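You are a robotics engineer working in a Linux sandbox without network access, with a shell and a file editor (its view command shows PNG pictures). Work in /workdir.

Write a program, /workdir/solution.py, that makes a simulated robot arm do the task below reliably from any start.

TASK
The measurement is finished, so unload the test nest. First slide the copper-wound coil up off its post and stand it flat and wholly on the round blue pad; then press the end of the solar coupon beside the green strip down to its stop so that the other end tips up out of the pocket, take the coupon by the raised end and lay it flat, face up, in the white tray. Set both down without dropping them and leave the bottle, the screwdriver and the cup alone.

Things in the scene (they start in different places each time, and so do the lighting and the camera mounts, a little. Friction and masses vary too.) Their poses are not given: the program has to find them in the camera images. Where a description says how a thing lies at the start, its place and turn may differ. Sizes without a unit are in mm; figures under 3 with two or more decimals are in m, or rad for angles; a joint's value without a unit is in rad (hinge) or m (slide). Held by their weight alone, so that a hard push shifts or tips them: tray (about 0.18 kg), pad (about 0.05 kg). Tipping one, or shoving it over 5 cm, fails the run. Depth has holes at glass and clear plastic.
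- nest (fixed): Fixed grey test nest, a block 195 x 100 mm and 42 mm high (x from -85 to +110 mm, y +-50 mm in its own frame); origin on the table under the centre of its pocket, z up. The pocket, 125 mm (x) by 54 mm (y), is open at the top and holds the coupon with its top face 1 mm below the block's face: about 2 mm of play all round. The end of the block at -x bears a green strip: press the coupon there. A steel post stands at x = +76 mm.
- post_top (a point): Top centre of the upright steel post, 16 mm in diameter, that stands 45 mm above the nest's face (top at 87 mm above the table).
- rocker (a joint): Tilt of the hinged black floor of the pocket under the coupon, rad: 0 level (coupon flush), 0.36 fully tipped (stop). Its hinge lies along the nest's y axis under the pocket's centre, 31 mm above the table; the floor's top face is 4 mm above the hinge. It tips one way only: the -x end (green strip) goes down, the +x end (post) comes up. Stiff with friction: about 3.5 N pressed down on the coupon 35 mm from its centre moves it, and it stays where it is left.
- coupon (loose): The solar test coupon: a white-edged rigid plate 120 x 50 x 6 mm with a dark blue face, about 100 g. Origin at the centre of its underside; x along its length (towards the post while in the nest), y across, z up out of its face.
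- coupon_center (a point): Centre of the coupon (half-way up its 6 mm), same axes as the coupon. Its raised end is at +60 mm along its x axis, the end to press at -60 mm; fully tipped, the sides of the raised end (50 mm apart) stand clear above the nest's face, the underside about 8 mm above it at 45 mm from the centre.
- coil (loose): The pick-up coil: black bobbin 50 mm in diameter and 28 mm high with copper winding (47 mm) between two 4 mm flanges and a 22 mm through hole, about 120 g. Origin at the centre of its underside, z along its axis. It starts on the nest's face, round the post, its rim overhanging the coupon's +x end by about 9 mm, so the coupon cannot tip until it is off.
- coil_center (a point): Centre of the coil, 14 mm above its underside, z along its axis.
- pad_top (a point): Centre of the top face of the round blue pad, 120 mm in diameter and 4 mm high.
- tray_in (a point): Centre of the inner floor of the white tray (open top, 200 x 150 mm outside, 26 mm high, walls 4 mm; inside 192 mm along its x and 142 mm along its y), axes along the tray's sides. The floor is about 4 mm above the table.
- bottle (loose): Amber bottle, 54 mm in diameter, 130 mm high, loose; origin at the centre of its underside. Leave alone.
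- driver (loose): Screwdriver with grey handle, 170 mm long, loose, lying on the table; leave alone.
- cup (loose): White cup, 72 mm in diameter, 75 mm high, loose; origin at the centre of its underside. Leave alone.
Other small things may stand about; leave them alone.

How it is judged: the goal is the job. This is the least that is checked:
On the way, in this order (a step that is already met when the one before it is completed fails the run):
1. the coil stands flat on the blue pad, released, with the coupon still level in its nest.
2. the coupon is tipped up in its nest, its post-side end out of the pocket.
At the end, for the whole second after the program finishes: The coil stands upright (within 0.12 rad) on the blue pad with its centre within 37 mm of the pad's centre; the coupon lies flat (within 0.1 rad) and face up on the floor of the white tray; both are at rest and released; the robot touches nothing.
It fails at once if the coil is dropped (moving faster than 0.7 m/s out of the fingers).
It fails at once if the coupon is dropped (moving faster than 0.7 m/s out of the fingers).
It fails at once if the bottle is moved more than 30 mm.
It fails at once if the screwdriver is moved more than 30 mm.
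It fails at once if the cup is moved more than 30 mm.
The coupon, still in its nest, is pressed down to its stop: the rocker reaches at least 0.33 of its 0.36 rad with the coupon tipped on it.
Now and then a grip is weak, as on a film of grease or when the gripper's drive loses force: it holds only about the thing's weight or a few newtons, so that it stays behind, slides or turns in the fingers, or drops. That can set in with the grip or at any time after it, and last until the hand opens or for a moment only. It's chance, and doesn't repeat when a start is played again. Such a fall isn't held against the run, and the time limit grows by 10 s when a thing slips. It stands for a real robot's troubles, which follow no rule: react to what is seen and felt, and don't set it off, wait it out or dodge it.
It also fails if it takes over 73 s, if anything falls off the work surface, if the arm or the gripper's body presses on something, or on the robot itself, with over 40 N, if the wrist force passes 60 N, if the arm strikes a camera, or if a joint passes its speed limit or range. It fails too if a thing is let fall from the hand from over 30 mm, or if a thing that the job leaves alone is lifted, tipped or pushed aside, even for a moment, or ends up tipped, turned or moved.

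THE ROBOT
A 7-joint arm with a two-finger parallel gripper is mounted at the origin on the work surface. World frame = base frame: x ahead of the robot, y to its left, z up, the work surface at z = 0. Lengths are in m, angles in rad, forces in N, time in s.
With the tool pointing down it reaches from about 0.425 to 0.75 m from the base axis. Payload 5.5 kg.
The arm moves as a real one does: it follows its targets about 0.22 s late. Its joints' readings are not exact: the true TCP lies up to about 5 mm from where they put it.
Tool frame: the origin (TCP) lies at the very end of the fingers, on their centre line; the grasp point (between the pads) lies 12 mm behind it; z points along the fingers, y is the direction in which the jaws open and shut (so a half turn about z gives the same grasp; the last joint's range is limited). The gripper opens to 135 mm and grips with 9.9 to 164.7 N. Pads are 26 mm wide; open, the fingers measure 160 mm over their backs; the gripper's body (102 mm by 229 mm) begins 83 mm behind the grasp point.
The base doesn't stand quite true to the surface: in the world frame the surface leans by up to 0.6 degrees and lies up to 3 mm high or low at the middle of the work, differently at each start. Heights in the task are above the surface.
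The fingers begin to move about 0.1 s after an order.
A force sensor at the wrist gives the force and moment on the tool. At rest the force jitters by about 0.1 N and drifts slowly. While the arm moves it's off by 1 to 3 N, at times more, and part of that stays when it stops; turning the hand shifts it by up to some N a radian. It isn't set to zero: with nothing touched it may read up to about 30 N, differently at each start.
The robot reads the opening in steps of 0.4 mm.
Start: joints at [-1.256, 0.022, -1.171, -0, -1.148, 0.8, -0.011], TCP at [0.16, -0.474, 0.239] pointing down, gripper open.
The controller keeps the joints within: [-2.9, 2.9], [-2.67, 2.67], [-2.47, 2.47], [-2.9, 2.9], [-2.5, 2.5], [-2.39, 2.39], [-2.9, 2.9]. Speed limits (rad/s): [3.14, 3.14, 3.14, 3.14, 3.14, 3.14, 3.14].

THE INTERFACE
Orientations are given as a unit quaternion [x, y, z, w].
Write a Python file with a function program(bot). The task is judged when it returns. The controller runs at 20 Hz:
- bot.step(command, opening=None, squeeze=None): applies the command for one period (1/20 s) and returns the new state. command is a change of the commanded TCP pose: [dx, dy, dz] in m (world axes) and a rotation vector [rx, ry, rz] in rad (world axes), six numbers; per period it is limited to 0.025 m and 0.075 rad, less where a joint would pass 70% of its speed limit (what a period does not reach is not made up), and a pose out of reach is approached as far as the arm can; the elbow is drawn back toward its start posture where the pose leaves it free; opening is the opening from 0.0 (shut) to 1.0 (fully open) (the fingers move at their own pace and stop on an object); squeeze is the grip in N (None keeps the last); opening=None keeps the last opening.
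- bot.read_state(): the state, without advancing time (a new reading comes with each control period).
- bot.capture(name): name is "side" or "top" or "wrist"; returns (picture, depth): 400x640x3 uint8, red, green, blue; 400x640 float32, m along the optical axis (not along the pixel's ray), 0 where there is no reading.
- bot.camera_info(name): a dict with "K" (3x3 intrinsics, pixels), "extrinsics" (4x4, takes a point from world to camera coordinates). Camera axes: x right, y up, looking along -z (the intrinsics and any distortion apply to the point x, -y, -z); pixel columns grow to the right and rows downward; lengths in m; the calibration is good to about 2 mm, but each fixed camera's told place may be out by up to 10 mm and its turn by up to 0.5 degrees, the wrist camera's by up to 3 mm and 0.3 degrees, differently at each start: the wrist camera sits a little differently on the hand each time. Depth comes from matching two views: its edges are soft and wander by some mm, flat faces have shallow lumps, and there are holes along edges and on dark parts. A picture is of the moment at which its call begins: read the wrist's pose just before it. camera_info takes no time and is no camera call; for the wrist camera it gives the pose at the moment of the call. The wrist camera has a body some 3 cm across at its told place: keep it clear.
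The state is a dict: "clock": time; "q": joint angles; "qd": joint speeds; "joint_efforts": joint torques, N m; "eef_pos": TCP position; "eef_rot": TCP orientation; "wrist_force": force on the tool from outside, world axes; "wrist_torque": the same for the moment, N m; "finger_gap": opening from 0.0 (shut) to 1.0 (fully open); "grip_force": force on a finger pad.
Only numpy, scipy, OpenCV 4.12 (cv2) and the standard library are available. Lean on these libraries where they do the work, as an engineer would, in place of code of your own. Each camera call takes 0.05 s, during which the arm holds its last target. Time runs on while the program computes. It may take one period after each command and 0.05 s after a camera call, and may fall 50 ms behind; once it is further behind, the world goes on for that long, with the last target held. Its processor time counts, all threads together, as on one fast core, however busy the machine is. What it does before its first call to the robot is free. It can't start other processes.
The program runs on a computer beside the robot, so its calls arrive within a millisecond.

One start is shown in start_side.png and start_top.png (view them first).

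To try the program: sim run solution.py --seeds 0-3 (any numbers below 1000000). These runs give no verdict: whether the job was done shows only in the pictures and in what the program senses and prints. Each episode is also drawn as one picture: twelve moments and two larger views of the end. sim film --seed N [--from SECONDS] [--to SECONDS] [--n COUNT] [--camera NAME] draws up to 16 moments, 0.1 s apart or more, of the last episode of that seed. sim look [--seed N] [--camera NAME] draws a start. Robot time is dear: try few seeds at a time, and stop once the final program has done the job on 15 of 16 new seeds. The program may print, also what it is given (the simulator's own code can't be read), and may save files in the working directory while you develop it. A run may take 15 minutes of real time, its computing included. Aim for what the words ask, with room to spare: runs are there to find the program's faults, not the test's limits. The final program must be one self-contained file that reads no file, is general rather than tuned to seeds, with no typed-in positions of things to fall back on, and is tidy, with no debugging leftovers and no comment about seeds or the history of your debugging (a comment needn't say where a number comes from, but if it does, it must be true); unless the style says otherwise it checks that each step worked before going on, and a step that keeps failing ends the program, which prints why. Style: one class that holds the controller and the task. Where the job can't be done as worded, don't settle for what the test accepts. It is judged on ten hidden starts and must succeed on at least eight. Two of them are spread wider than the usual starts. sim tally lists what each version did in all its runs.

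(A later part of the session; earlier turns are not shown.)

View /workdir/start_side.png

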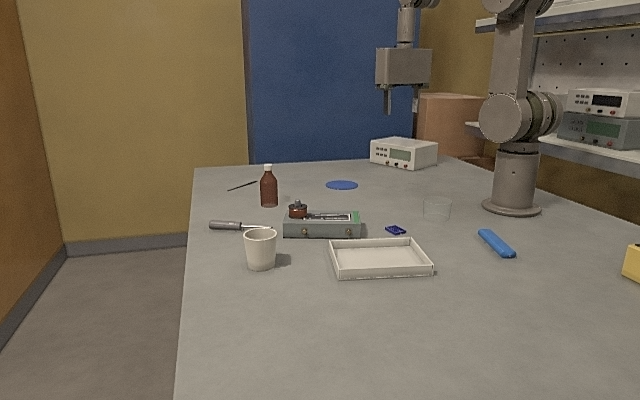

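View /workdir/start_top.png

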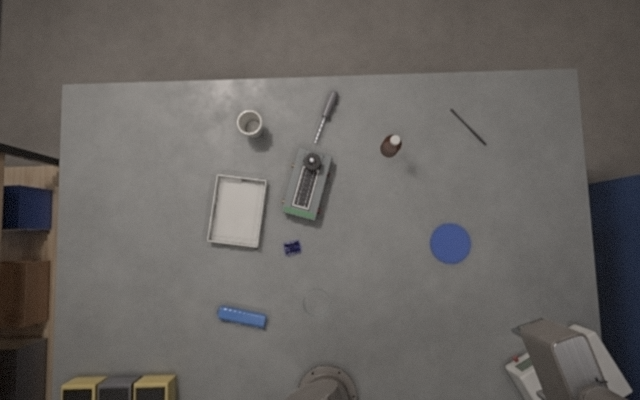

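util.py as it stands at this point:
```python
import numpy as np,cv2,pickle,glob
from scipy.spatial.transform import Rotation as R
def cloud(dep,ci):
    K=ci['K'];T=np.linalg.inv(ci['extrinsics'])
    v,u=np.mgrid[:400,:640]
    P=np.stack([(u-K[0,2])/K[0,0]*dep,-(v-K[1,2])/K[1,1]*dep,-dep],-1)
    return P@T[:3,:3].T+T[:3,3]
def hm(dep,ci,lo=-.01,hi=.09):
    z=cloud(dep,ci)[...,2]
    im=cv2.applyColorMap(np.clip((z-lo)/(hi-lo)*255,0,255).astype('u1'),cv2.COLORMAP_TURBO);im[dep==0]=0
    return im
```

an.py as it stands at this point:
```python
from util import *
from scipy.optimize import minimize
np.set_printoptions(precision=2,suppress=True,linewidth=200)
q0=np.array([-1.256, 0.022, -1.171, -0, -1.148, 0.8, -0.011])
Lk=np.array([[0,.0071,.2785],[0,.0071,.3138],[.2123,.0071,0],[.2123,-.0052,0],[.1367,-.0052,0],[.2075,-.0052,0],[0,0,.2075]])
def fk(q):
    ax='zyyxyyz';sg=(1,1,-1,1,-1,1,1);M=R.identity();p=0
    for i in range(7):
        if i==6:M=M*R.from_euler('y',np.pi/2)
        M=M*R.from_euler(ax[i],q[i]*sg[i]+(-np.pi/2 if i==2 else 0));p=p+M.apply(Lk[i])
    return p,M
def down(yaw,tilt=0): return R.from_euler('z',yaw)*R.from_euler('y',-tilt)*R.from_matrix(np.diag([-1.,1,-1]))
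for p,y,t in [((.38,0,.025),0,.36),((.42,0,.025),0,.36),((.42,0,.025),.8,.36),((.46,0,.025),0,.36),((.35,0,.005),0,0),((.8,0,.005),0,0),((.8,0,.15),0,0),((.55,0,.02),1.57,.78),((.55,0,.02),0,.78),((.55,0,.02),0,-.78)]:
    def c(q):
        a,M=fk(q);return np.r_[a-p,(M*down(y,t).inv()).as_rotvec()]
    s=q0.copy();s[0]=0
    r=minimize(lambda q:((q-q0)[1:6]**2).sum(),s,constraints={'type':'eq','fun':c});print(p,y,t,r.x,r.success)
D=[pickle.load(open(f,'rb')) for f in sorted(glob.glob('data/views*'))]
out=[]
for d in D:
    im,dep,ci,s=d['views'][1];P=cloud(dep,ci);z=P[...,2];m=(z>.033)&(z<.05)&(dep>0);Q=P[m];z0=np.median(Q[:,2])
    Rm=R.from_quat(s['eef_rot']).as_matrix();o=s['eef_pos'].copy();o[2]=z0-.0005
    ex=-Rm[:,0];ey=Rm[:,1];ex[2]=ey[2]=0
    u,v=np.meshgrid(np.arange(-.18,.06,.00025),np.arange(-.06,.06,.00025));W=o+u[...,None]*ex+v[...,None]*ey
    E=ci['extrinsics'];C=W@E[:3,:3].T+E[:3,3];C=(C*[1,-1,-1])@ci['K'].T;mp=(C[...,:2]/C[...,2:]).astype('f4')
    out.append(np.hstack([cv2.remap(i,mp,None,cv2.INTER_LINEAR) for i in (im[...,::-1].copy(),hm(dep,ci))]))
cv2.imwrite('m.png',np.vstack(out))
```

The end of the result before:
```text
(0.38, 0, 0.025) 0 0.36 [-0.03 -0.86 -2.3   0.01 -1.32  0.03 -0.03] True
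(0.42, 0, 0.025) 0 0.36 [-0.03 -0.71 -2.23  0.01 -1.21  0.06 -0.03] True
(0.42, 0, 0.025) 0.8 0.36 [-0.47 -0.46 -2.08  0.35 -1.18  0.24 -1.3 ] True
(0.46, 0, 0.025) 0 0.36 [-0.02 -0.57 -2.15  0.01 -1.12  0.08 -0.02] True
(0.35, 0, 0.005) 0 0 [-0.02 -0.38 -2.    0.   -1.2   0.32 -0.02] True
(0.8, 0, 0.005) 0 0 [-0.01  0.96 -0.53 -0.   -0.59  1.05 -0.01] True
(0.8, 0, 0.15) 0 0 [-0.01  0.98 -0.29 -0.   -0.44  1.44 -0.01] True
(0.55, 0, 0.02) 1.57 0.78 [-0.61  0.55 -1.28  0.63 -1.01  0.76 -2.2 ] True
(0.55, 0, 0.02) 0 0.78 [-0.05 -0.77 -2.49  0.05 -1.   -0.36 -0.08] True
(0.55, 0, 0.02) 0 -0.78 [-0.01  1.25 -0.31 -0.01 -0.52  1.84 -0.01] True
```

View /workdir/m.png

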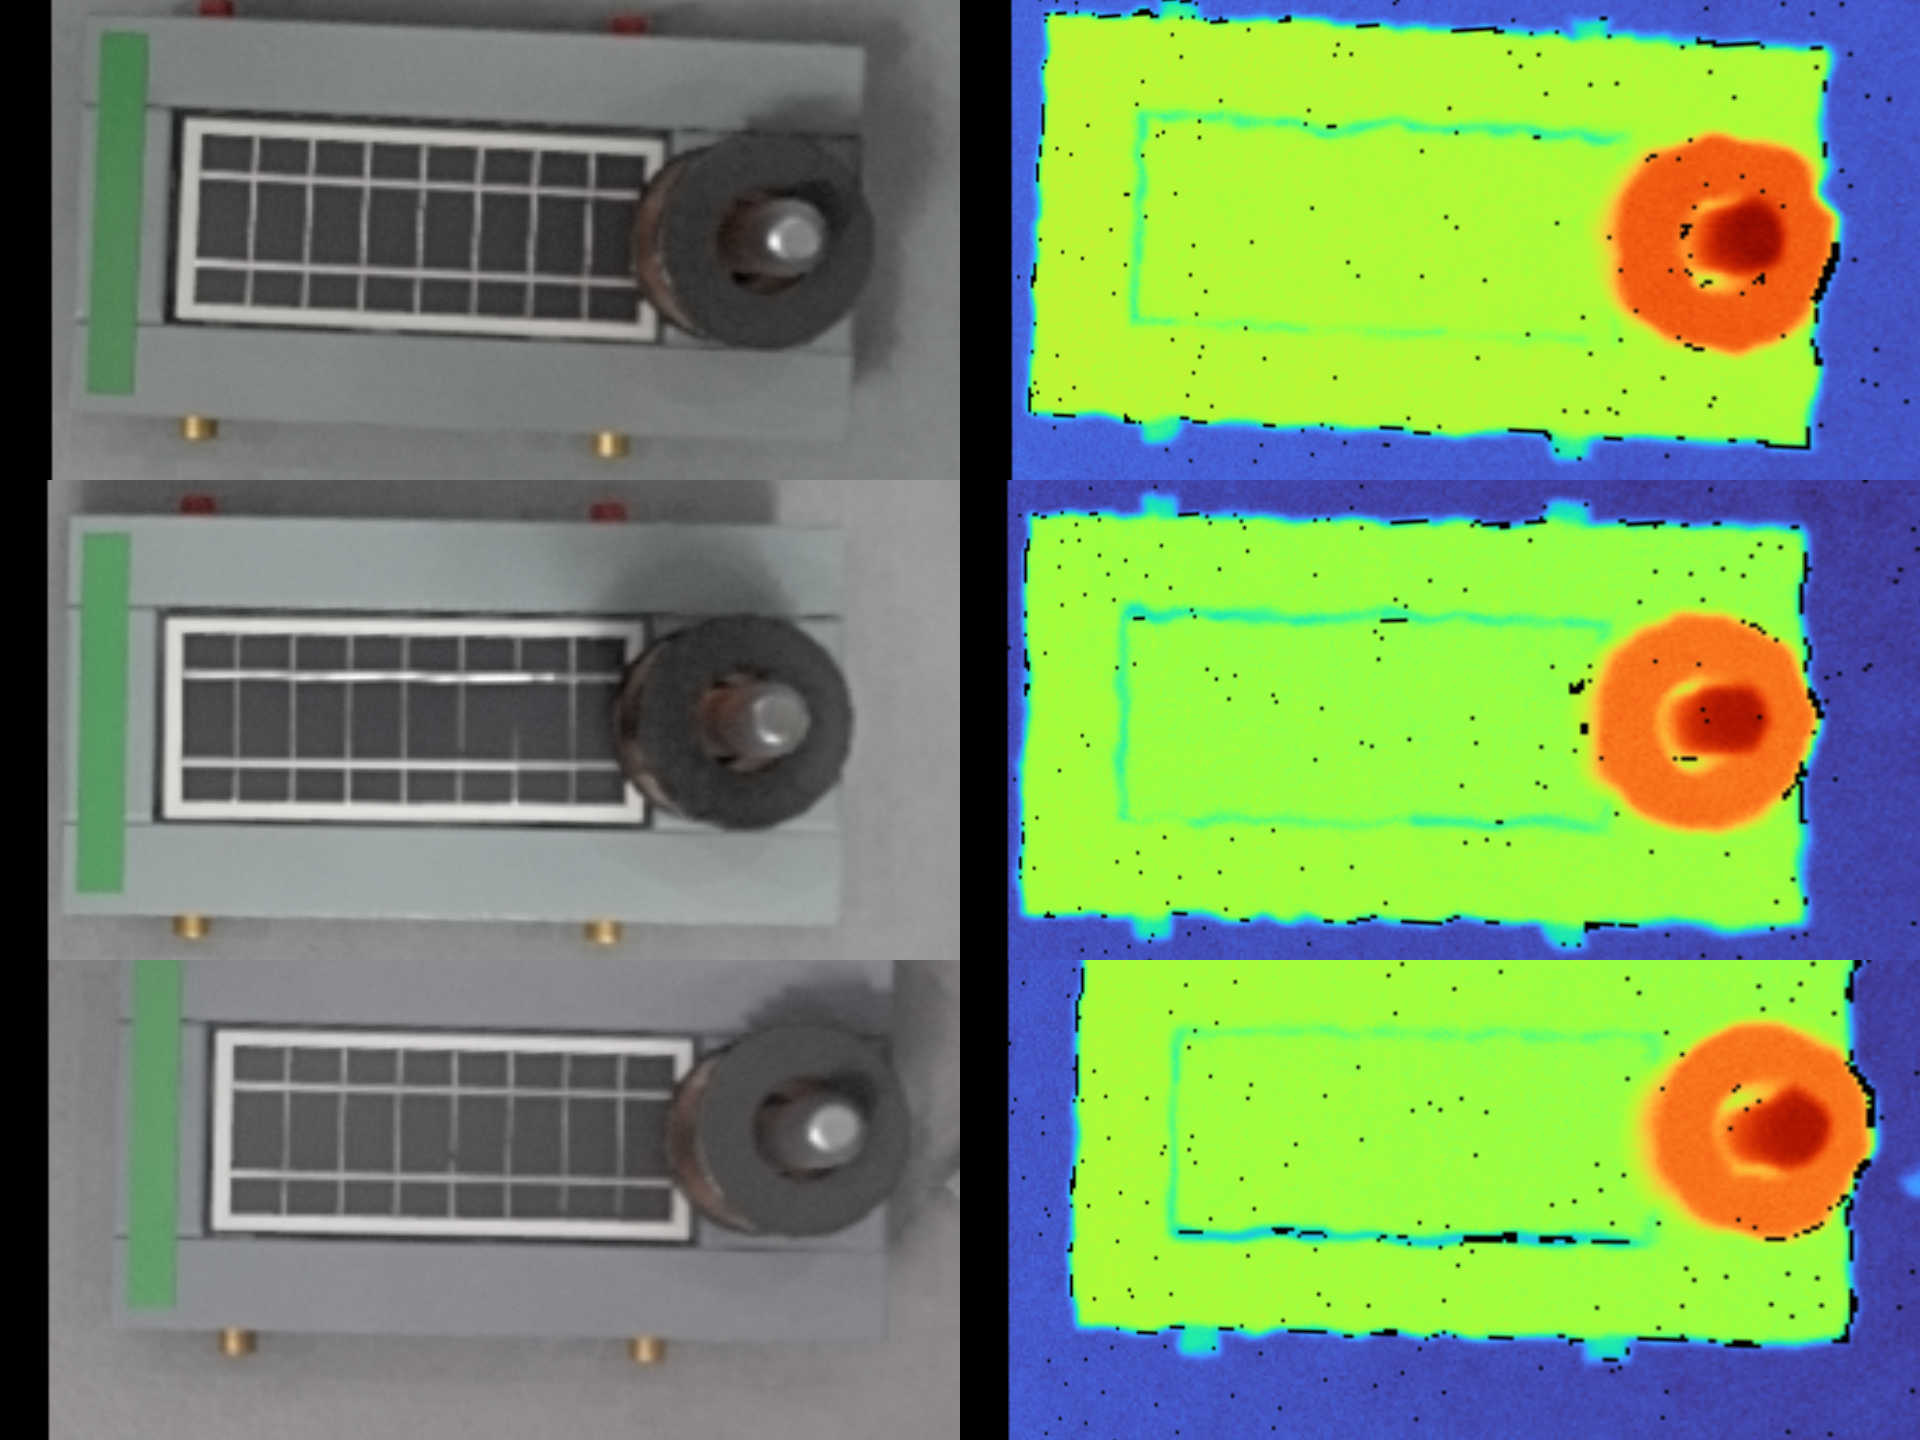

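```bash
cd /workdir; cat > solution.py <<'E'
"""Unload the test nest: coil onto the blue pad, tip the coupon up, coupon into the tray.

Poses are 4x4 matrices in a frame levelled to the table, so z is height above the surface.
The coil's frame is at its centre, the coupon's at the centre of its face.
"""
from types import SimpleNamespace

import cv2
import numpy as np
from numpy.linalg import inv, norm
from scipy import ndimage
from scipy.optimize import least_squares
from scipy.spatial.transform import Rotation

PERIOD = 0.05
ATTEMPTS = 4

# The things (m, rad). Sizes in the plane are half sizes.
NEST_HALF, NEST_MID, NEST_TOP = (0.0975, 0.050), 0.0125, 0.042
POST_X, POST_RADIUS, POST_TOP = 0.076, 0.008, 0.087
ROCKER_STOP, ROCKER_TIPPED, ROCKER_TOP = 0.36, 0.335, 0.058
COIL_RADIUS, COIL_HALF, COIL_BORE = 0.025, 0.014, 0.011
COUPON_HALF, COUPON_THICK = (0.060, 0.025), 0.006
PAD_RADIUS = 0.060
TRAY_HALF, TRAY_WALL, TRAY_TOP = (0.100, 0.075), 0.004, 0.026
PART_WIDTH = 0.050

# The hand.
STROKE, FINGER_HALF, FINGER_THICK = 0.135, 0.013, 0.0125
BODY_HALF, BODY_RISE = (0.051, 0.115), 0.095
DOWN = np.diag([-1.0, 1.0, -1.0, 1.0])  # fingers down, wrist camera on the -x side
MAX_TWIST = 2.5  # hand's yaw against the arm's bearing

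# How things are handled.
SQUEEZE = 40.0
COIL_GAP, COUPON_GAP = 0.076, 0.066
COIL_BITE = 0.010  # fingertips below the coil's centre
COUPON_BITE = 0.0052  # fingertips below the coupon's face
COUPON_HOLD = 0.044  # from the coupon's centre to the grip at its raised end
PRESS_X = -0.043
LOOK_HEIGHT = 0.15

# Map of the work area.
MAP_ORIGIN, MAP_SIZE, MAP_CELL = np.array([0.20, -0.66]), (0.72, 1.32), 0.004


def pose(x=0.0, y=0.0, z=0.0, yaw=0.0, tilt=0.0, roll=0.0):
    """A pose from six numbers; a positive tilt raises the frame's +x end."""
    matrix = np.eye(4)
    matrix[:3, :3] = Rotation.from_euler("ZYX", [yaw, -tilt, roll]).as_matrix()
    matrix[:3, 3] = x, y, z
    return matrix


def numbers(matrix):
    """The six numbers of a pose, its yaw within half a turn of its bearing from the base."""
    yaw, pitch, roll = Rotation.from_matrix(matrix[:3, :3]).as_euler("ZYX")
    bearing = np.arctan2(matrix[1, 3], matrix[0, 3])
    return np.r_[matrix[:3, 3], bearing + wrap(yaw - bearing), -pitch, roll]


def wrap(angle):
    return (angle + np.pi) % (2 * np.pi) - np.pi


def lean(matrix):
    return np.arccos(np.clip(matrix[2, 2], -1, 1))


def local(frame, points):
    return (points - frame[:3, 3].astype(points.dtype)) @ frame[:3, :3].astype(points.dtype)


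def in_box(points, half, grow=0.0):
    return (abs(points[..., 0]) < half[0] + grow) & (abs(points[..., 1]) < half[1] + grow)


def radius(points):
    return np.hypot(points[..., 0], points[..., 1])


def grid(half, cell):
    """Points of a raster centred on the origin: x along the columns, y along the rows."""
    x, y = (np.arange(-round(h / cell), round(h / cell) + 1) * cell for h in half)
    return np.stack(np.meshgrid(x, y), -1)


def fit_plane(points, bands):
    """Frame (z up) of the dominant plane, fitted to the points in ever narrower bands round it."""
    design = np.c_[points[:, :2], np.ones(len(points))].astype(float)
    fit = np.array([0.0, 0.0, np.median(points[:, 2])])
    for band in bands:
        near = abs(points[:, 2] - design @ fit) < band
        if near.sum() < 20:
            break
        fit = np.linalg.lstsq(design[near], points[near, 2], rcond=None)[0]
    return pose(z=fit[2], tilt=np.arctan(fit[0]), roll=np.arctan(fit[1] / np.hypot(1, fit[0])))


def onto(plane, frame):
    """The frame dropped onto the plane, keeping its heading."""
    x, y, _, yaw, _, _ = numbers(inv(plane) @ frame)
    return plane @ pose(x, y, yaw=yaw)


def rectify(view, image, frame, half, cell):
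    """Resample an image onto the frame's xy plane. Returns it with the mask of what is seen."""
    to_camera = (inv(view.camera) @ frame)[:3, [0, 1, 3]] * [[1], [-1], [-1]]
    nx, ny = (round(h / cell) for h in half)
    warp = view.K @ to_camera @ [[cell, 0, -nx * cell], [0, cell, -ny * cell], [0, 0, 1]]
    flat, seen = (cv2.warpPerspective(layer.astype(np.float32), warp, (2 * nx + 1, 2 * ny + 1),
                                      flags=cv2.INTER_LINEAR | cv2.WARP_INVERSE_MAP)
                  for layer in (image, view.scene))
    return flat, seen > 0.99


def from_above(view, values, centre, half, cell):
    """Mean of the values over a level raster, each pixel placed where its depth puts it."""
    shape = grid(half, cell).shape[:2]
    cells = np.rint((view.points[view.valid][:, :2] - centre) / cell).astype(int)
    cells += [shape[1] // 2, shape[0] // 2]
    keep = ((cells >= 0) & (cells < shape[::-1])).all(1)
    index = cells[keep, 1] * shape[1] + cells[keep, 0]
    total, count = (cv2.GaussianBlur(np.bincount(index, w, shape[0] * shape[1])
                                     .reshape(shape).astype(np.float32), (3, 3), 0.5)
                    for w in (values[view.valid][keep], None))
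    return np.where(count > 0, total / np.maximum(count, 1e-6), np.median(values))


def search(flat, model, half, cell, yaws):
    """Best place of a model in a raster, over the given yaws: (pose in the raster, correlation)."""
    best = (-1.0, 0.0, 0.0, 0.0)
    reach = norm(half)
    for yaw in yaws:
        points = grid((reach, reach), cell) @ pose(yaw=yaw)[:2, :2]
        inside = in_box(points, half)
        template = model(points).astype(np.float32)
        template = (template - template[inside].mean()) * inside
        weight = inside.astype(np.float32) / inside.sum()
        mean, square = (cv2.matchTemplate(f, weight, cv2.TM_CCORR) for f in (flat, flat * flat))
        spread = np.sqrt(np.maximum(square - mean ** 2, 0) + 0.2 * flat.var() + 1e-12)
        match = cv2.matchTemplate(flat, template, cv2.TM_CCORR) / spread
        _, score, _, (col, row) = cv2.minMaxLoc(match / (inside.sum() * template[inside].std()))
        best = max(best, (score, (col - match.shape[1] // 2) * cell,
                          (row - match.shape[0] // 2) * cell, yaw))
    return pose(best[1], best[2], yaw=best[3]), best[0]


def align(view, image, frame, model, half, cell, blurs, motion=cv2.MOTION_EUCLIDEAN):
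    """Refine a frame within its own plane until the model fits the image: (frame, correlation)."""
    template = model(grid(half, cell)).astype(np.float32)
    wide = np.add(half, 20 * cell)
    score = 0.0
    for blur in blurs:
        flat, seen = rectify(view, image, frame, wide, cell)
        warp = np.float32([[1, 0, 20], [0, 1, 20]])
        try:
            score, warp = cv2.findTransformECC(
                template, flat, warp, motion, (cv2.TERM_CRITERIA_COUNT | cv2.TERM_CRITERIA_EPS, 25, 1e-4),
                seen.astype(np.uint8), blur)
        except cv2.error:
            return frame, 0.0
        middle = np.array(template.shape[::-1]) // 2
        shift = (warp @ np.r_[middle, 1] - middle - 20) * cell
        frame = frame @ pose(*shift, yaw=np.arctan2(warp[1, 0], warp[0, 0]))
    return frame, score


def nest_model(points):
    return in_box(points, NEST_HALF)


def pad_model(points):
    return radius(points) < PAD_RADIUS


def tray_model(points):
    return in_box(points, TRAY_HALF, 0.002) & ~in_box(points, TRAY_HALF, -TRAY_WALL - 0.002)


def coupon_model(points):
    """Brightness of the coupon's face: a white edge and two bus bars on dark cells."""
    bars = abs(abs(points[..., 1]) - 0.011) < 0.0012
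    return np.maximum(~in_box(points, COUPON_HALF, -0.0042), 0.6 * bars)


def coil_distance(points):
    """Signed distance of points, given in the coil's frame, from its surface."""
    r, z = radius(points), abs(points[..., 2])
    outer = COIL_RADIUS - np.interp(z, [0.009, 0.011], [0.0015, 0.0])
    return np.maximum.reduce([r - outer, z - COIL_HALF, COIL_BORE - r])


def blueness(view):
    red, green, blue = cv2.split(view.rgb.astype(np.float32))
    return np.clip((blue - red) / (red + green + blue + 10), 0, 0.15)


def fit_nest(view, guess, cell):
    face = np.clip(view.points[..., 2], 0.020, NEST_TOP)
    frame, score = align(view, face, guess @ pose(NEST_MID, z=NEST_TOP), nest_model,
                         np.add(NEST_HALF, 0.02), cell, (15, 5))
    return frame @ pose(-NEST_MID, z=-NEST_TOP), score


def fit_pad(view, guess, cell):
    return align(view, blueness(view), guess, pad_model, (PAD_RADIUS + 0.012,) * 2, cell, (15, 5),
                 cv2.MOTION_TRANSLATION)


def fit_tray(view, guess, cell):
    rim = np.clip(view.points[..., 2], 0.004, TRAY_TOP)
    rise = pose(z=TRAY_TOP - 0.006 - guess[2, 3])
    frame, score = align(view, rim, guess @ rise, tray_model, np.add(TRAY_HALF, 0.012), cell, (15, 5))
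    return frame @ inv(rise), score


def find_coupon(view, centre, reach):
    """Pose of the face-up coupon within reach of a place, or None."""
    grey = cv2.cvtColor(view.rgb, cv2.COLOR_RGB2GRAY).astype(np.float32)
    half = np.subtract(COUPON_HALF, 0.001)
    flat = from_above(view, grey, centre, (reach + 0.07,) * 2, 0.002)
    frame, _ = search(flat, coupon_model, half, 0.002, np.arange(0, np.pi, np.pi / 36))
    frame = pose(*centre) @ frame
    points = view.points[view.valid]
    for _ in range(2):
        face = points[in_box(local(frame, points), COUPON_HALF, -0.006)]
        if len(face) < 300:
            return None
        plane = fit_plane(face, (0.04, 0.006, 0.002))
        frame[2, 3] = plane[2, 3] - plane[:2, 2] @ frame[:2, 3] / plane[2, 2]
        frame, score = align(view, grey, onto(plane, frame), coupon_model, half, 0.0007, (15, 5))
    return frame if score > 0.6 else None


def fit_coil(points):
    """Pose of the coil that best fits the points, and the share of them on its surface."""
    points = points[::len(points) // 400 + 1].astype(float)
    top = np.percentile(points[:, 2], 95)
    middle = points[points[:, 2] > top - 0.008, :2].mean(0)
    starts = [pose(*middle, top - COIL_HALF)]
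    starts += [pose(*middle, top - COIL_RADIUS, yaw, np.pi / 2) for yaw in np.arange(4) * np.pi / 4]
    best = (None, 0.0)
    for start in starts:
        def placed(p):
            return start @ pose(*p[:3], 0.0, *p[3:] / COIL_RADIUS)

        fit = least_squares(lambda p: coil_distance(local(placed(p), points)), np.zeros(5),
                            loss="soft_l1", f_scale=0.0007, x_scale=0.01, max_nfev=25)
        share = np.mean(abs(fit.fun) < 0.002)
        if share > best[1]:
            best = (placed(fit.x), share)
        if share > 0.85:
            break
    return best


class NestUnloader:
    """The arm's controller and the unloading task."""

    def __init__(self, bot):
        self.bot = bot
        self.state = bot.read_state()
        self.table = np.eye(4)  # the levelled frame in the robot's world frame
        self.mount_shift = np.zeros(3)  # correction of the wrist camera's place, tool axes
        self.target = self.hand()
        self.gap = STROKE
        self.held = None
        self.nest = self.pad = self.tray = None
        self.cells = self.terrain = None

    # ------------------------------------------------------------------ sensing

    def hand(self):
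        """Measured pose at the TCP, with z up the fingers and the camera towards -x."""
        tool = np.eye(4)
        tool[:3, :3] = Rotation.from_quat(self.state["eef_rot"]).as_matrix()
        tool[:3, 3] = self.state["eef_pos"]
        return inv(self.table) @ tool @ DOWN

    def force(self):
        return np.array(self.state["wrist_force"])

    def finger_gap(self):
        return self.state["finger_gap"] * STROKE

    def look(self, name="wrist"):
        """A picture with a 3D point per pixel; `scene` marks what is neither hand nor held."""
        self.state = self.bot.read_state()
        hand, info = self.hand(), self.bot.camera_info(name)
        rgb, raw = self.bot.capture(name)
        camera = inv(np.array(info["extrinsics"]) @ self.table)
        if name == "wrist":
            camera[:3, 3] += hand[:3, :3] @ self.mount_shift
        depth = np.where(raw > 0, raw, cv2.dilate(raw, np.ones((5, 5), np.uint8)))
        K = np.array(info["K"])
        rows, cols = np.indices(depth.shape, dtype=np.float32)
        rays = np.dstack([cols * depth, rows * depth, depth])
        points = rays @ (camera[:3, :3] * [1, -1, -1] @ inv(K)).T.astype(np.float32)
        points += camera[:3, 3].astype(np.float32)
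        points[depth == 0] = 0
        near = local(hand, points)
        finger = in_box(near, (FINGER_HALF + 0.005, self.finger_gap() / 2 + FINGER_THICK + 0.005))
        finger &= (abs(near[..., 1]) > self.finger_gap() / 2 - 0.003) & (near[..., 2] > -0.003)
        own = finger | (in_box(near, BODY_HALF, 0.01) & (near[..., 2] > 0.07))
        if self.held is not None:
            own |= in_box(local(self.held.grip, near), self.held.half, 0.004) & (near[..., 2] > -0.01)
        scene = cv2.dilate((own & (depth > 0)).astype(np.uint8), np.ones((11, 11), np.uint8)) == 0
        return SimpleNamespace(rgb=rgb, depth=raw, points=points, scene=scene, valid=scene & (raw > 0),
                               camera=camera, K=K, hand=hand)

    def calibrate_camera(self):
        """Find the wrist camera's offset across the hand from where it sees the open fingers."""
        view = self.look()
        points = local(view.hand, view.points[view.depth > 0])
        points = points[(points[:, 2] > 0.008) & (points[:, 2] < 0.04) & (abs(points[:, 0]) < 0.02)]
        pads = points[abs(points[:, 0]) < 0.007, 1]
        middle = (np.median(pads[pads > 0]) + np.median(pads[pads < 0])) / 2
        edges = points[abs(abs(points[:, 1] - middle) - self.finger_gap() / 2 - 0.007) < 0.002, 0]
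        shift = np.array([-FINGER_HALF - np.median(edges), -middle, 0.0])
        if not norm(shift) < 0.008:
            raise RuntimeError("the wrist camera does not see the fingers where they should be")
        self.mount_shift = shift

    @staticmethod
    def level(view, bands):
        """Re-express a view in the frame of the table plane that it shows; returns that frame."""
        points = view.points[::4, ::4][view.valid[::4, ::4]]
        points = points[in_box(points - [0.55, 0, 0], (0.28, 0.55)) & (abs(points[:, 2]) < 0.03)]
        table = fit_plane(points, bands)
        view.points = local(table, view.points) * view.points.any(-1, keepdims=True)
        view.camera, view.hand = inv(table) @ view.camera, inv(table) @ view.hand
        return table

    def survey(self):
        """Find nest, pad and tray from overhead, then the nest exactly with the wrist camera."""
        top = self.look("top")
        self.level(top, (0.02, 0.008, 0.005))
        half = np.divide(MAP_SIZE, 2)
        centre = MAP_ORIGIN + half
        heights = from_above(top, top.points[..., 2], centre, half, MAP_CELL)
        self.cells = np.pad(grid(half, MAP_CELL) + centre, ((0, 0), (0, 0), (0, 1)))
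        yaws = np.arange(0, np.pi, np.pi / 24)

        def locate(name, flat, model, size, fit, angles):
            guess, _ = search(flat, model, np.add(size, 0.012), MAP_CELL, angles)
            frame, score = fit(top, pose(*centre) @ guess, 0.002)
            if score < 0.5:
                raise RuntimeError(f"the {name} is not to be seen from overhead")
            return frame

        nest = locate("nest", np.clip(heights, 0.02, NEST_TOP), nest_model, NEST_HALF, fit_nest, yaws)
        off_nest = ~in_box(local(nest @ pose(NEST_MID), self.cells), NEST_HALF, 0.012)
        tray = locate("tray", np.clip(heights, 0, 0.02) * off_nest, tray_model, TRAY_HALF, fit_tray, yaws)
        pad = locate("pad", from_above(top, blueness(top), centre, half, MAP_CELL), pad_model,
                     (PAD_RADIUS,) * 2, fit_pad, [0.0])
        red, green, blue = cv2.split(top.rgb.astype(np.float32))
        strip, _ = rectify(top, 2 * green - red - blue, nest @ pose(NEST_MID, z=NEST_TOP), NEST_HALF, 0.002)
        if strip[:, -12:].mean() > strip[:, :12].mean():
            nest = nest @ pose(2 * NEST_MID, yaw=np.pi)

        self.move([nest @ pose(0.03, z=LOOK_HEIGHT + 0.02)], speed=0.35)
        view = self.look()
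        self.table = self.level(view, (0.01, 0.003, 0.0015))
        self.target = inv(self.table) @ self.target
        self.nest, score = fit_nest(view, nest, 0.001)
        if score < 0.8:
            raise RuntimeError("the wrist camera does not find the nest")
        shift = pose(*(self.nest - nest)[:2, 3])
        self.pad, self.tray = shift @ pad, shift @ tray
        self.map_terrain(ndimage.shift(heights, shift[1::-1, 3] / MAP_CELL, order=0))
        return view

    def map_terrain(self, heights):
        """Height to stay above at each cell: nest and tray by their sizes, the rest as seen."""
        nest, tray = local(self.nest, self.cells), local(self.tray, self.cells)
        block = nest - [NEST_MID, 0, 0]
        known = in_box(block, NEST_HALF, 0.02) | in_box(tray, TRAY_HALF, 0.012)
        others = np.where((heights > 0.011) & (~known | (heights > 0.10)), heights + 0.008, 0)
        # A bottle shows only its cap in depth, so whatever is tall is widened to a bottle's size.
        disc = cv2.getStructuringElement(cv2.MORPH_ELLIPSE, (9, 9))
        others = np.maximum(cv2.dilate(others, np.ones((3, 3), np.uint8)),
                            cv2.dilate(others * (others > 0.10), disc))
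        self.terrain = np.maximum.reduce([
            others, TRAY_TOP * tray_model(tray), NEST_TOP * in_box(block, NEST_HALF, 0.003),
            POST_TOP * (radius(nest - [POST_X, 0, 0]) < POST_RADIUS + 0.003)])

    def add_obstacle(self, frame, half, height):
        self.terrain = np.maximum(self.terrain, height * in_box(local(frame, self.cells), half))

    def find_coil(self, view):
        """Pose of the coil, sought among what stands out above the mapped terrain, or None."""
        cell = (view.points[..., :2] - MAP_ORIGIN).astype(np.float32) / MAP_CELL
        ground = cv2.remap(self.terrain.astype(np.float32), cell, None, cv2.INTER_NEAREST)
        steep = cv2.morphologyEx(view.points[..., 2], cv2.MORPH_GRADIENT, np.ones((3, 3), np.uint8)) > 0.012
        above = view.valid & ~steep & (view.points[..., 2] > ground + 0.011) & (view.points[..., 2] < 0.13)
        count, labels, stats, _ = cv2.connectedComponentsWithStats(above.astype(np.uint8))
        best = (None, 0.7)
        for label in range(1, count):
            if stats[label, cv2.CC_STAT_AREA] < 250:
                continue
            points = view.points[labels == label]
            if 0.04 < np.ptp(points[:, :2], axis=0).max() < 0.085:
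                best = max(best, fit_coil(points), key=lambda fit: fit[1])
        return best[0]

    # ------------------------------------------------------------------ motion

    def step(self, goal=None):
        """One control period towards the goal pose, or holding the present target."""
        goal = self.target if goal is None else goal
        shift = goal[:3, 3] - self.target[:3, 3]
        turn = Rotation.from_matrix(goal[:3, :3] @ self.target[:3, :3].T).as_rotvec()
        share = 1 / max(1.0, norm(shift) / 0.024, norm(turn) / 0.072)
        shift, turn = shift * share, turn * share
        self.target = self.target.copy()
        self.target[:3, 3] += shift
        self.target[:3, :3] = (Rotation.from_rotvec(turn) * Rotation.from_matrix(self.target[:3, :3])).as_matrix()
        axes = self.table[:3, :3]
        self.state = self.bot.step(np.r_[axes @ shift, axes @ turn], opening=self.gap / STROKE, squeeze=SQUEEZE)

    def wait(self, seconds):
        for _ in range(round(seconds / PERIOD)):
            self.step()

    def resting_force(self):
        readings = []
        for _ in range(3):
            self.step()
            readings.append(self.force())
        return np.mean(readings, axis=0)

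    def move(self, waypoints, speed=0.25, settle=True, limit=20.0):
        """Follow the waypoints. Returns False, stopped, on a bump or if the held thing slips."""
        path = np.array([numbers(p) for p in [self.target, *waypoints]])
        legs = np.diff(path, axis=0)
        times = np.maximum(norm(legs[:, :3], axis=1) / speed, norm(legs[:, 3:], axis=1) / min(5 * speed, 1.1))
        times = np.r_[0, np.cumsum(times + 1e-6)]
        window = 7 if speed > 0.12 else 3
        clock = np.arange(1 - window // 2, times[-1] / PERIOD + 1 + window // 2) * PERIOD
        samples = np.column_stack([np.interp(clock, times, column) for column in path.T])
        samples = ndimage.uniform_filter1d(samples, window, axis=0, mode="nearest")
        samples = np.vstack([samples] + [samples[-1]] * (7 if settle else 0))
        rest = self.force()
        for i, sample in enumerate(samples):
            if self.held is not None and i % 4 == 2 and i < len(samples) - 1:
                fine = self.holding()
            else:
                self.step(pose(*sample))
                fine = norm(self.force() - rest) < limit
            if not fine:
                self.halt()
                return False
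        if settle:
            error = numbers(self.hand()) - samples[-1]
            if norm(error[:3]) > 0.005 or norm(error[3:]) > 0.02:
                self.target = self.hand()
                return False
        return True

    def halt(self):
        """Draw the target back to where the hand is now."""
        here = self.hand()
        for _ in range(5):
            self.step(here)

    def trim(self, goal):
        """Take out what friction in the joints leaves of the position error."""
        for _ in range(3):
            error = goal[:3, 3] - self.hand()[:3, 3]
            if abs(error[2]) < 0.0004 and norm(error) < 0.001:
                break
            self.step(pose(*np.clip(error, -0.002, 0.002)) @ self.target)
            self.wait(0.3)

    def touch(self, travel, force, speed=0.007):
        """Go straight down until something pushes back with the given force; True if it does."""
        rest = self.resting_force()
        for _ in range(round(travel / (speed * PERIOD))):
            self.step(pose(z=-speed * PERIOD) @ self.target)
            if self.force()[2] - rest[2] > force:
                self.step(pose(z=speed * 0.2) @ self.target)
                return True
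        return False

    def set_fingers(self, gap):
        self.gap = gap
        self.wait(0.2)
        for _ in range(25):
            before = self.finger_gap()
            self.step()
            if abs(self.finger_gap() - before) < 0.0005:
                break

    def clear_height(self, places, parts, margin):
        """Lowest TCP height at each upright hand pose that keeps the parts off the terrain.

        A part is (centre along the hand's x, half sizes, height of its underside over the TCP).
        """
        raised = self.terrain > 0
        cells, tops = self.cells[raised], self.terrain[raised]
        heights = []
        for place in places:
            near = local(place, cells)
            heights.append(max(tops[in_box(near - [x, 0, 0], half, margin)].max(initial=0) - rise
                               for x, half, rise in parts))
        return np.array(heights)

    def travel(self, goal):
        """Go over the terrain to the goal pose, no higher than the way requires."""
        fingers = (FINGER_HALF, max(self.gap, self.finger_gap()) / 2 + FINGER_THICK)
        parts = [(0.0, BODY_HALF, BODY_RISE), (0.0, fingers, 0.0)]
        if self.held is not None:
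            parts.append((self.held.grip[0, 3], self.held.half, -0.004))
        start, end = numbers(self.target), numbers(goal)
        length = norm((end - start)[:2]) + 0.1 * abs(end[3] - start[3])
        path = np.linspace(start, end, int(length / 0.01) + 2)
        along = np.linspace(0, length, len(path))
        floor = self.clear_height([pose(*p[:4]) for p in path], parts, 0.018) + 0.012
        floor[0], floor[-1] = max(floor[0], start[2]), max(floor[-1], end[2])
        ramps = floor - 0.7 * abs(along[:, None] - along)
        path[:, 2] = np.maximum(ramps.max(axis=1), min(start[2], end[2]))
        return self.move([pose(*p) for p in path] + [goal], speed=0.3 if self.held is None else 0.2)

    def choose(self, candidates):
        """The first hand pose that the wrist can take and that leaves the hand's body most room."""
        usable = [c for c in candidates
                  if abs(numbers(c)[3] - np.arctan2(c[1, 3], c[0, 3])) < MAX_TWIST]
        for margin in (0.025, 0.012, 0.0):
            for candidate in usable:
                body = [(0.0, BODY_HALF, BODY_RISE)]
                if self.clear_height([pose(*numbers(candidate)[:4])], body, margin)[0] < candidate[2, 3]:
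                    return candidate
        raise RuntimeError("there is no room for the hand")

    # ------------------------------------------------------------------ gripping

    def grasp(self, hand, thing, half, face):
        """Close on the thing from the given hand pose; `face` is its top's height in its frame."""
        if not self.move([hand @ pose(z=0.008)], speed=0.1, settle=False, limit=10.0):
            return False
        if not self.move([hand], speed=0.03, limit=8.0):
            return False
        self.trim(hand)
        rest = self.resting_force()
        self.set_fingers(PART_WIDTH + 0.004)
        self.set_fingers(0.0)
        for _ in range(25):
            sideways = (self.force() - rest) @ hand[:3, 1]
            if abs(sideways) < 2.0:
                break
            self.step(self.target @ pose(y=np.clip(2e-5 * sideways, -3e-4, 3e-4)))
        if abs(self.finger_gap() - PART_WIDTH) > 0.004:
            return False
        view = self.look()
        points = local(thing, view.points)
        pixels = (view.depth > 0) & in_box(points, half, -0.004) & (abs(points[..., 2] - face) < 0.003)
        grip = inv(view.hand) @ thing
        grip[1, 3] = 0.0
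        self.held = SimpleNamespace(grip=grip, half=half, pixels=pixels, depth=view.depth[pixels])
        return True

    def holding(self):
        """Whether the held thing still sits in the fingers as it was gripped."""
        depth = self.bot.capture("wrist")[1][self.held.pixels]
        moved = abs(depth - self.held.depth)[depth > 0]
        return self.finger_gap() > PART_WIDTH - 0.006 and moved.size > 0 and np.median(moved) < 0.003

    def release(self, gap):
        """Open the fingers and draw them up clear of the thing."""
        self.held = None
        self.set_fingers(gap)
        self.move([self.target @ pose(z=0.035)], speed=0.1, settle=False)

    def put_down(self, hand, gap):
        """Lower the held thing, which would stand on its support at this hand pose, and let go."""
        if not self.move([pose(z=0.003) @ hand], speed=0.07, limit=8.0):
            return False
        if not self.touch(0.010, 2.5):
            return False
        self.release(gap)
        return True

    def abandon(self, gap):
        """After a slip or a bump: lower whatever is still held onto what is below, and let go."""
        print(f"{self.state['clock']:.1f} s: the grip did not hold; setting down and looking again")
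        self.held = None
        if self.finger_gap() > PART_WIDTH - 0.006:
            self.touch(self.target[2, 3] - 0.001, 4.0, speed=0.02)
        self.release(gap)

    # ------------------------------------------------------------------ the task

    def look_at(self, place, height=LOOK_HEIGHT):
        """Wrist view of a place from above, with the fingers spread out of the way."""
        self.gap = STROKE
        yaw = numbers(self.target)[3]
        self.travel(pose(*place, height, yaw) @ pose(0.03))
        return self.look()

    def move_coil(self, view):
        for _ in range(ATTEMPTS + 1):
            coil = self.find_coil(view)
            if coil is None:
                raise RuntimeError("the coil is not to be found")
            if lean(coil) < 0.08 and coil[2, 3] < 0.025 and norm((coil - self.pad)[:2, 3]) < 0.025:
                self.add_obstacle(pose(*coil[:2, 3]), (COIL_RADIUS,) * 2, coil[2, 3] + COIL_HALF)
                return
            if not (self.pick_coil(coil) and self.place_coil()):
                self.abandon(COIL_GAP)
            view = self.look_at(self.hand()[:2, 3], 0.10)
        raise RuntimeError("the coil could not be stood on the pad")

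    def pick_coil(self, coil):
        post = self.nest @ pose(POST_X)
        on_post = norm((coil - post)[:2, 3]) < 0.008
        coil = pose(*coil[:3, 3], numbers(self.nest)[3])
        hand = coil @ pose(y=on_post * local(coil, post[:3, 3])[1], z=-COIL_BITE)
        self.gap = COIL_GAP
        if not (self.travel(pose(z=0.055) @ hand) and self.grasp(hand, coil, (COIL_RADIUS,) * 2, COIL_HALF)):
            return False
        rise = POST_TOP + 0.010 + COIL_HALF - coil[2, 3] if on_post else 0.02
        return self.move([pose(z=rise) @ self.target], speed=0.06, limit=12.0)

    def place_coil(self):
        x, y = self.pad[:2, 3]
        yaw = (numbers(self.target)[3] + np.arctan2(y, x)) / 2
        turns = sorted(np.arange(-6, 7) * np.pi / 12, key=abs)
        hand = self.choose([pose(x, y, 0.004 + COIL_HALF, yaw + t) @ inv(self.held.grip) for t in turns])
        if not self.travel(pose(z=0.03) @ hand):
            return False
        view = self.look()
        pad, score = fit_pad(view, self.pad, 0.0015)
        if score > 0.7 and norm(pad[:2, 3] - [x, y]) < 0.025:
            self.pad = pad
        points = view.points[view.valid]
        top = np.median(points[radius(points - self.pad[:3, 3]) < PAD_RADIUS - 0.008, 2])
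        return self.put_down(pose(*(self.pad[:2, 3] - [x, y]), top - 0.004) @ hand, COIL_GAP)

    def press(self):
        """Press the coupon's end by the green strip down to the stop with the shut fingers."""
        self.gap = 0.0
        hand = self.nest @ pose(PRESS_X, z=NEST_TOP - 0.001)
        self.travel(pose(z=0.03) @ hand)
        self.move([pose(z=0.004) @ hand], speed=0.07, limit=8.0)
        if not self.touch(0.025, 12.0):
            raise RuntimeError("the coupon's end met no stop")
        self.wait(0.3)
        self.move([pose(z=0.045) @ hand], speed=0.1, settle=False, limit=40.0)

    def move_coupon(self):
        self.press()
        self.gap = COUPON_GAP
        self.travel(self.nest @ pose(z=0.04, tilt=ROCKER_STOP) @ pose(COUPON_HOLD, z=0.05))
        view = self.look()
        coupon = find_coupon(view, self.nest[:2, 3], 0.02)
        if coupon[2, 0] < 0:
            coupon = coupon @ pose(yaw=np.pi)
        print("coupon", numbers(inv(self.nest) @ coupon).round(4))
        hand = coupon @ pose(COUPON_HOLD, z=-COUPON_BITE)
        ok = self.grasp(hand, coupon, COUPON_HALF, 0.0)
        self.add_obstacle(self.nest @ pose(0.04), (0.02, 0.027), ROCKER_TOP)
        ok = ok and self.draw_out() and self.place_coupon()
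        if not ok:
            self.abandon(COUPON_GAP)
        view = self.look_at(self.hand()[:2, 3], 0.10)
        coupon = find_coupon(view, self.hand()[:2, 3], 0.12)
        print("end", coupon is not None and numbers(inv(self.tray) @ coupon).round(4))

    def draw_out(self):
        """Lift the coupon out between the pocket's end wall and the post, levelling it."""
        start = numbers(self.target @ self.held.grip)
        end = numbers(self.nest @ pose(0.002, z=ROCKER_TOP + 0.012 + COUPON_THICK))
        path = [pose(*p) @ inv(self.held.grip) for p in np.linspace(start, end, 6)[1:]]
        side = np.sign(local(self.nest, self.tray[:3, 3])[1])
        return (self.move(path, speed=0.06, limit=10.0)
                and self.move([self.target @ pose(-0.02), self.target @ pose(-0.03, 0.06 * side)],
                              speed=0.12, settle=False))

    def place_coupon(self):
        yaw = numbers(self.target)[3]
        spots = [pose(x, y, yaw=turn + flip)
                 for x in (0, -0.018, 0.018) for y in (0, -0.012, 0.012)
                 for turn in (0, -0.3, 0.3) for flip in (0, np.pi)]
        spots.sort(key=lambda s: 30 * norm(s[:2, 3]) + 2 * abs(s[1, 0]) + abs(wrap(numbers(self.tray @ s)[3] - yaw)))
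        rise = pose(z=0.004 + COUPON_THICK)
        hand = self.choose([self.tray @ spot @ rise @ inv(self.held.grip) for spot in spots])
        in_tray = inv(self.tray) @ hand
        if not self.travel(pose(z=0.036) @ hand):
            return False
        view = self.look()
        tray, score = fit_tray(view, self.tray, 0.0015)
        print("tray", score, numbers(inv(self.tray) @ tray).round(4))
        if score > 0.5 and norm((tray - self.tray)[:2, 3]) < 0.025:
            self.tray = tray
        points = view.points[view.valid]
        floor = fit_plane(points[in_box(local(self.tray, points), TRAY_HALF, -0.016)], (0.004, 0.002))
        return self.put_down(onto(floor, self.tray) @ pose(z=-0.004) @ in_tray, COUPON_GAP)

    def run(self):
        try:
            self.calibrate_camera()
            self.move_coil(self.survey())
            self.move_coupon()
            print(f"done after {self.state['clock']:.1f} s")
        except RuntimeError as reason:
            print(f"stopped after {self.state['clock']:.1f} s: {reason}")


def program(bot):
    NestUnloader(bot).run()
E
cat > off.py <<'E'
from util import *
import time, solution as S
np.set_printoptions(precision=4,suppress=True,linewidth=200)
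class B:
    def __init__(s,d): s.d=d; s.v=(*d['wrist'],d['s'])
    def read_state(s): return s.v[3]
    def camera_info(s,n): return s.v[2] if n=='wrist' else s.d[n][2]
    def capture(s,n): return s.v[:2] if n=='wrist' else s.d[n][:2]
al=S.align
def align(*a):
    r=al(*a);print('   align',a[3].__name__,round(r[1],3),S.numbers(np.linalg.inv(a[2])@r[0]));return r
S.align=align
fc=S.fit_coil
def fit(p):
    r=fc(p);print('   coil',len(p),r[1]);return r
S.fit_coil=fit
out=[]
for f in sorted(glob.glob('data/views*')):
    d=pickle.load(open(f,'rb'));b=B(d);u=S.NestUnloader(b)
    t=time.process_time();u.calibrate_camera();print('shift',u.mount_shift,time.process_time()-t)
    def mv(*a,**k): b.v=d['views'][0];print('top time',time.process_time()-t)
    u.move=mv;v=u.survey();print(time.process_time()-t,S.numbers(u.nest),S.numbers(u.pad),S.numbers(u.tray))
    for i in range(4):
        b.v=d['views'][i];v=u.look();t=time.process_time();c=u.find_coil(v);t1=time.process_time();k=S.find_coupon(v,u.nest[:2,3],.02)
        print(i,c is not None and S.numbers(np.linalg.inv(u.nest)@c),k is not None and S.numbers(np.linalg.inv(u.nest)@k),t1-t,time.process_time()-t1)
    b.v=d['views'][4];S.fit_pad(u.look(),u.pad,.0015);b.v=d['views'][5];S.fit_tray(u.look(),u.tray,.0015)
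    out.append(cv2.resize(cv2.applyColorMap(np.clip(u.terrain*1800,0,255).astype('u1'),cv2.COLORMAP_TURBO),None,fx=3,fy=3,interpolation=0))
cv2.imwrite('m.png',np.hstack(out))
E
OMP_NUM_THREADS=1 python3 off.py
```

View /workdir/m.png

```text
shift [-0.0017 -0.001   0.    ] 0.03281204500000001
Traceback (most recent call last):
  File "/workdir/off.py", line 22, in <module>
    u.move=mv;v=u.survey();print(time.process_time()-t,S.numbers(u.nest),S.numbers(u.pad),S.numbers(u.tray))
                ~~~~~~~~^^
  File "/workdir/solution.py", line 352, in survey
    nest = locate("nest", np.clip(heights, 0.02, NEST_TOP), nest_model, NEST_HALF, fit_nest, yaws)
  File "/workdir/solution.py", line 346, in locate
    guess, _ = search(flat, model, np.add(size, 0.012), MAP_CELL, angles)
               ~~~~~~^^^^^^^^^^^^^^^^^^^^^^^^^^^^^^^^^^^^^^^^^^^^^^^^^^^^
  File "/workdir/solution.py", line 140, in search
    mean, square = (cv2.matchTemplate(f, weight, cv2.TM_CCORR) for f in (flat, flat * flat))
    ^^^^^^^^^^^^
  File "/workdir/solution.py", line 140, in <genexpr>
    mean, square = (cv2.matchTemplate(f, weight, cv2.TM_CCORR) for f in (flat, flat * flat))
                    ~~~~~~~~~~~~~~~~~^^^^^^^^^^^^^^^^^^^^^^^^^
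cv2.error: OpenCV(4.12.0) /io/opencv/modules/imgproc/src/templmatch.cpp:1168: error: (-215:Assertion failed) (depth == CV_8U || depth == CV_32F) && type == _templ.type() && _img.dims() <= 2 in function 'matchTemplate'
```

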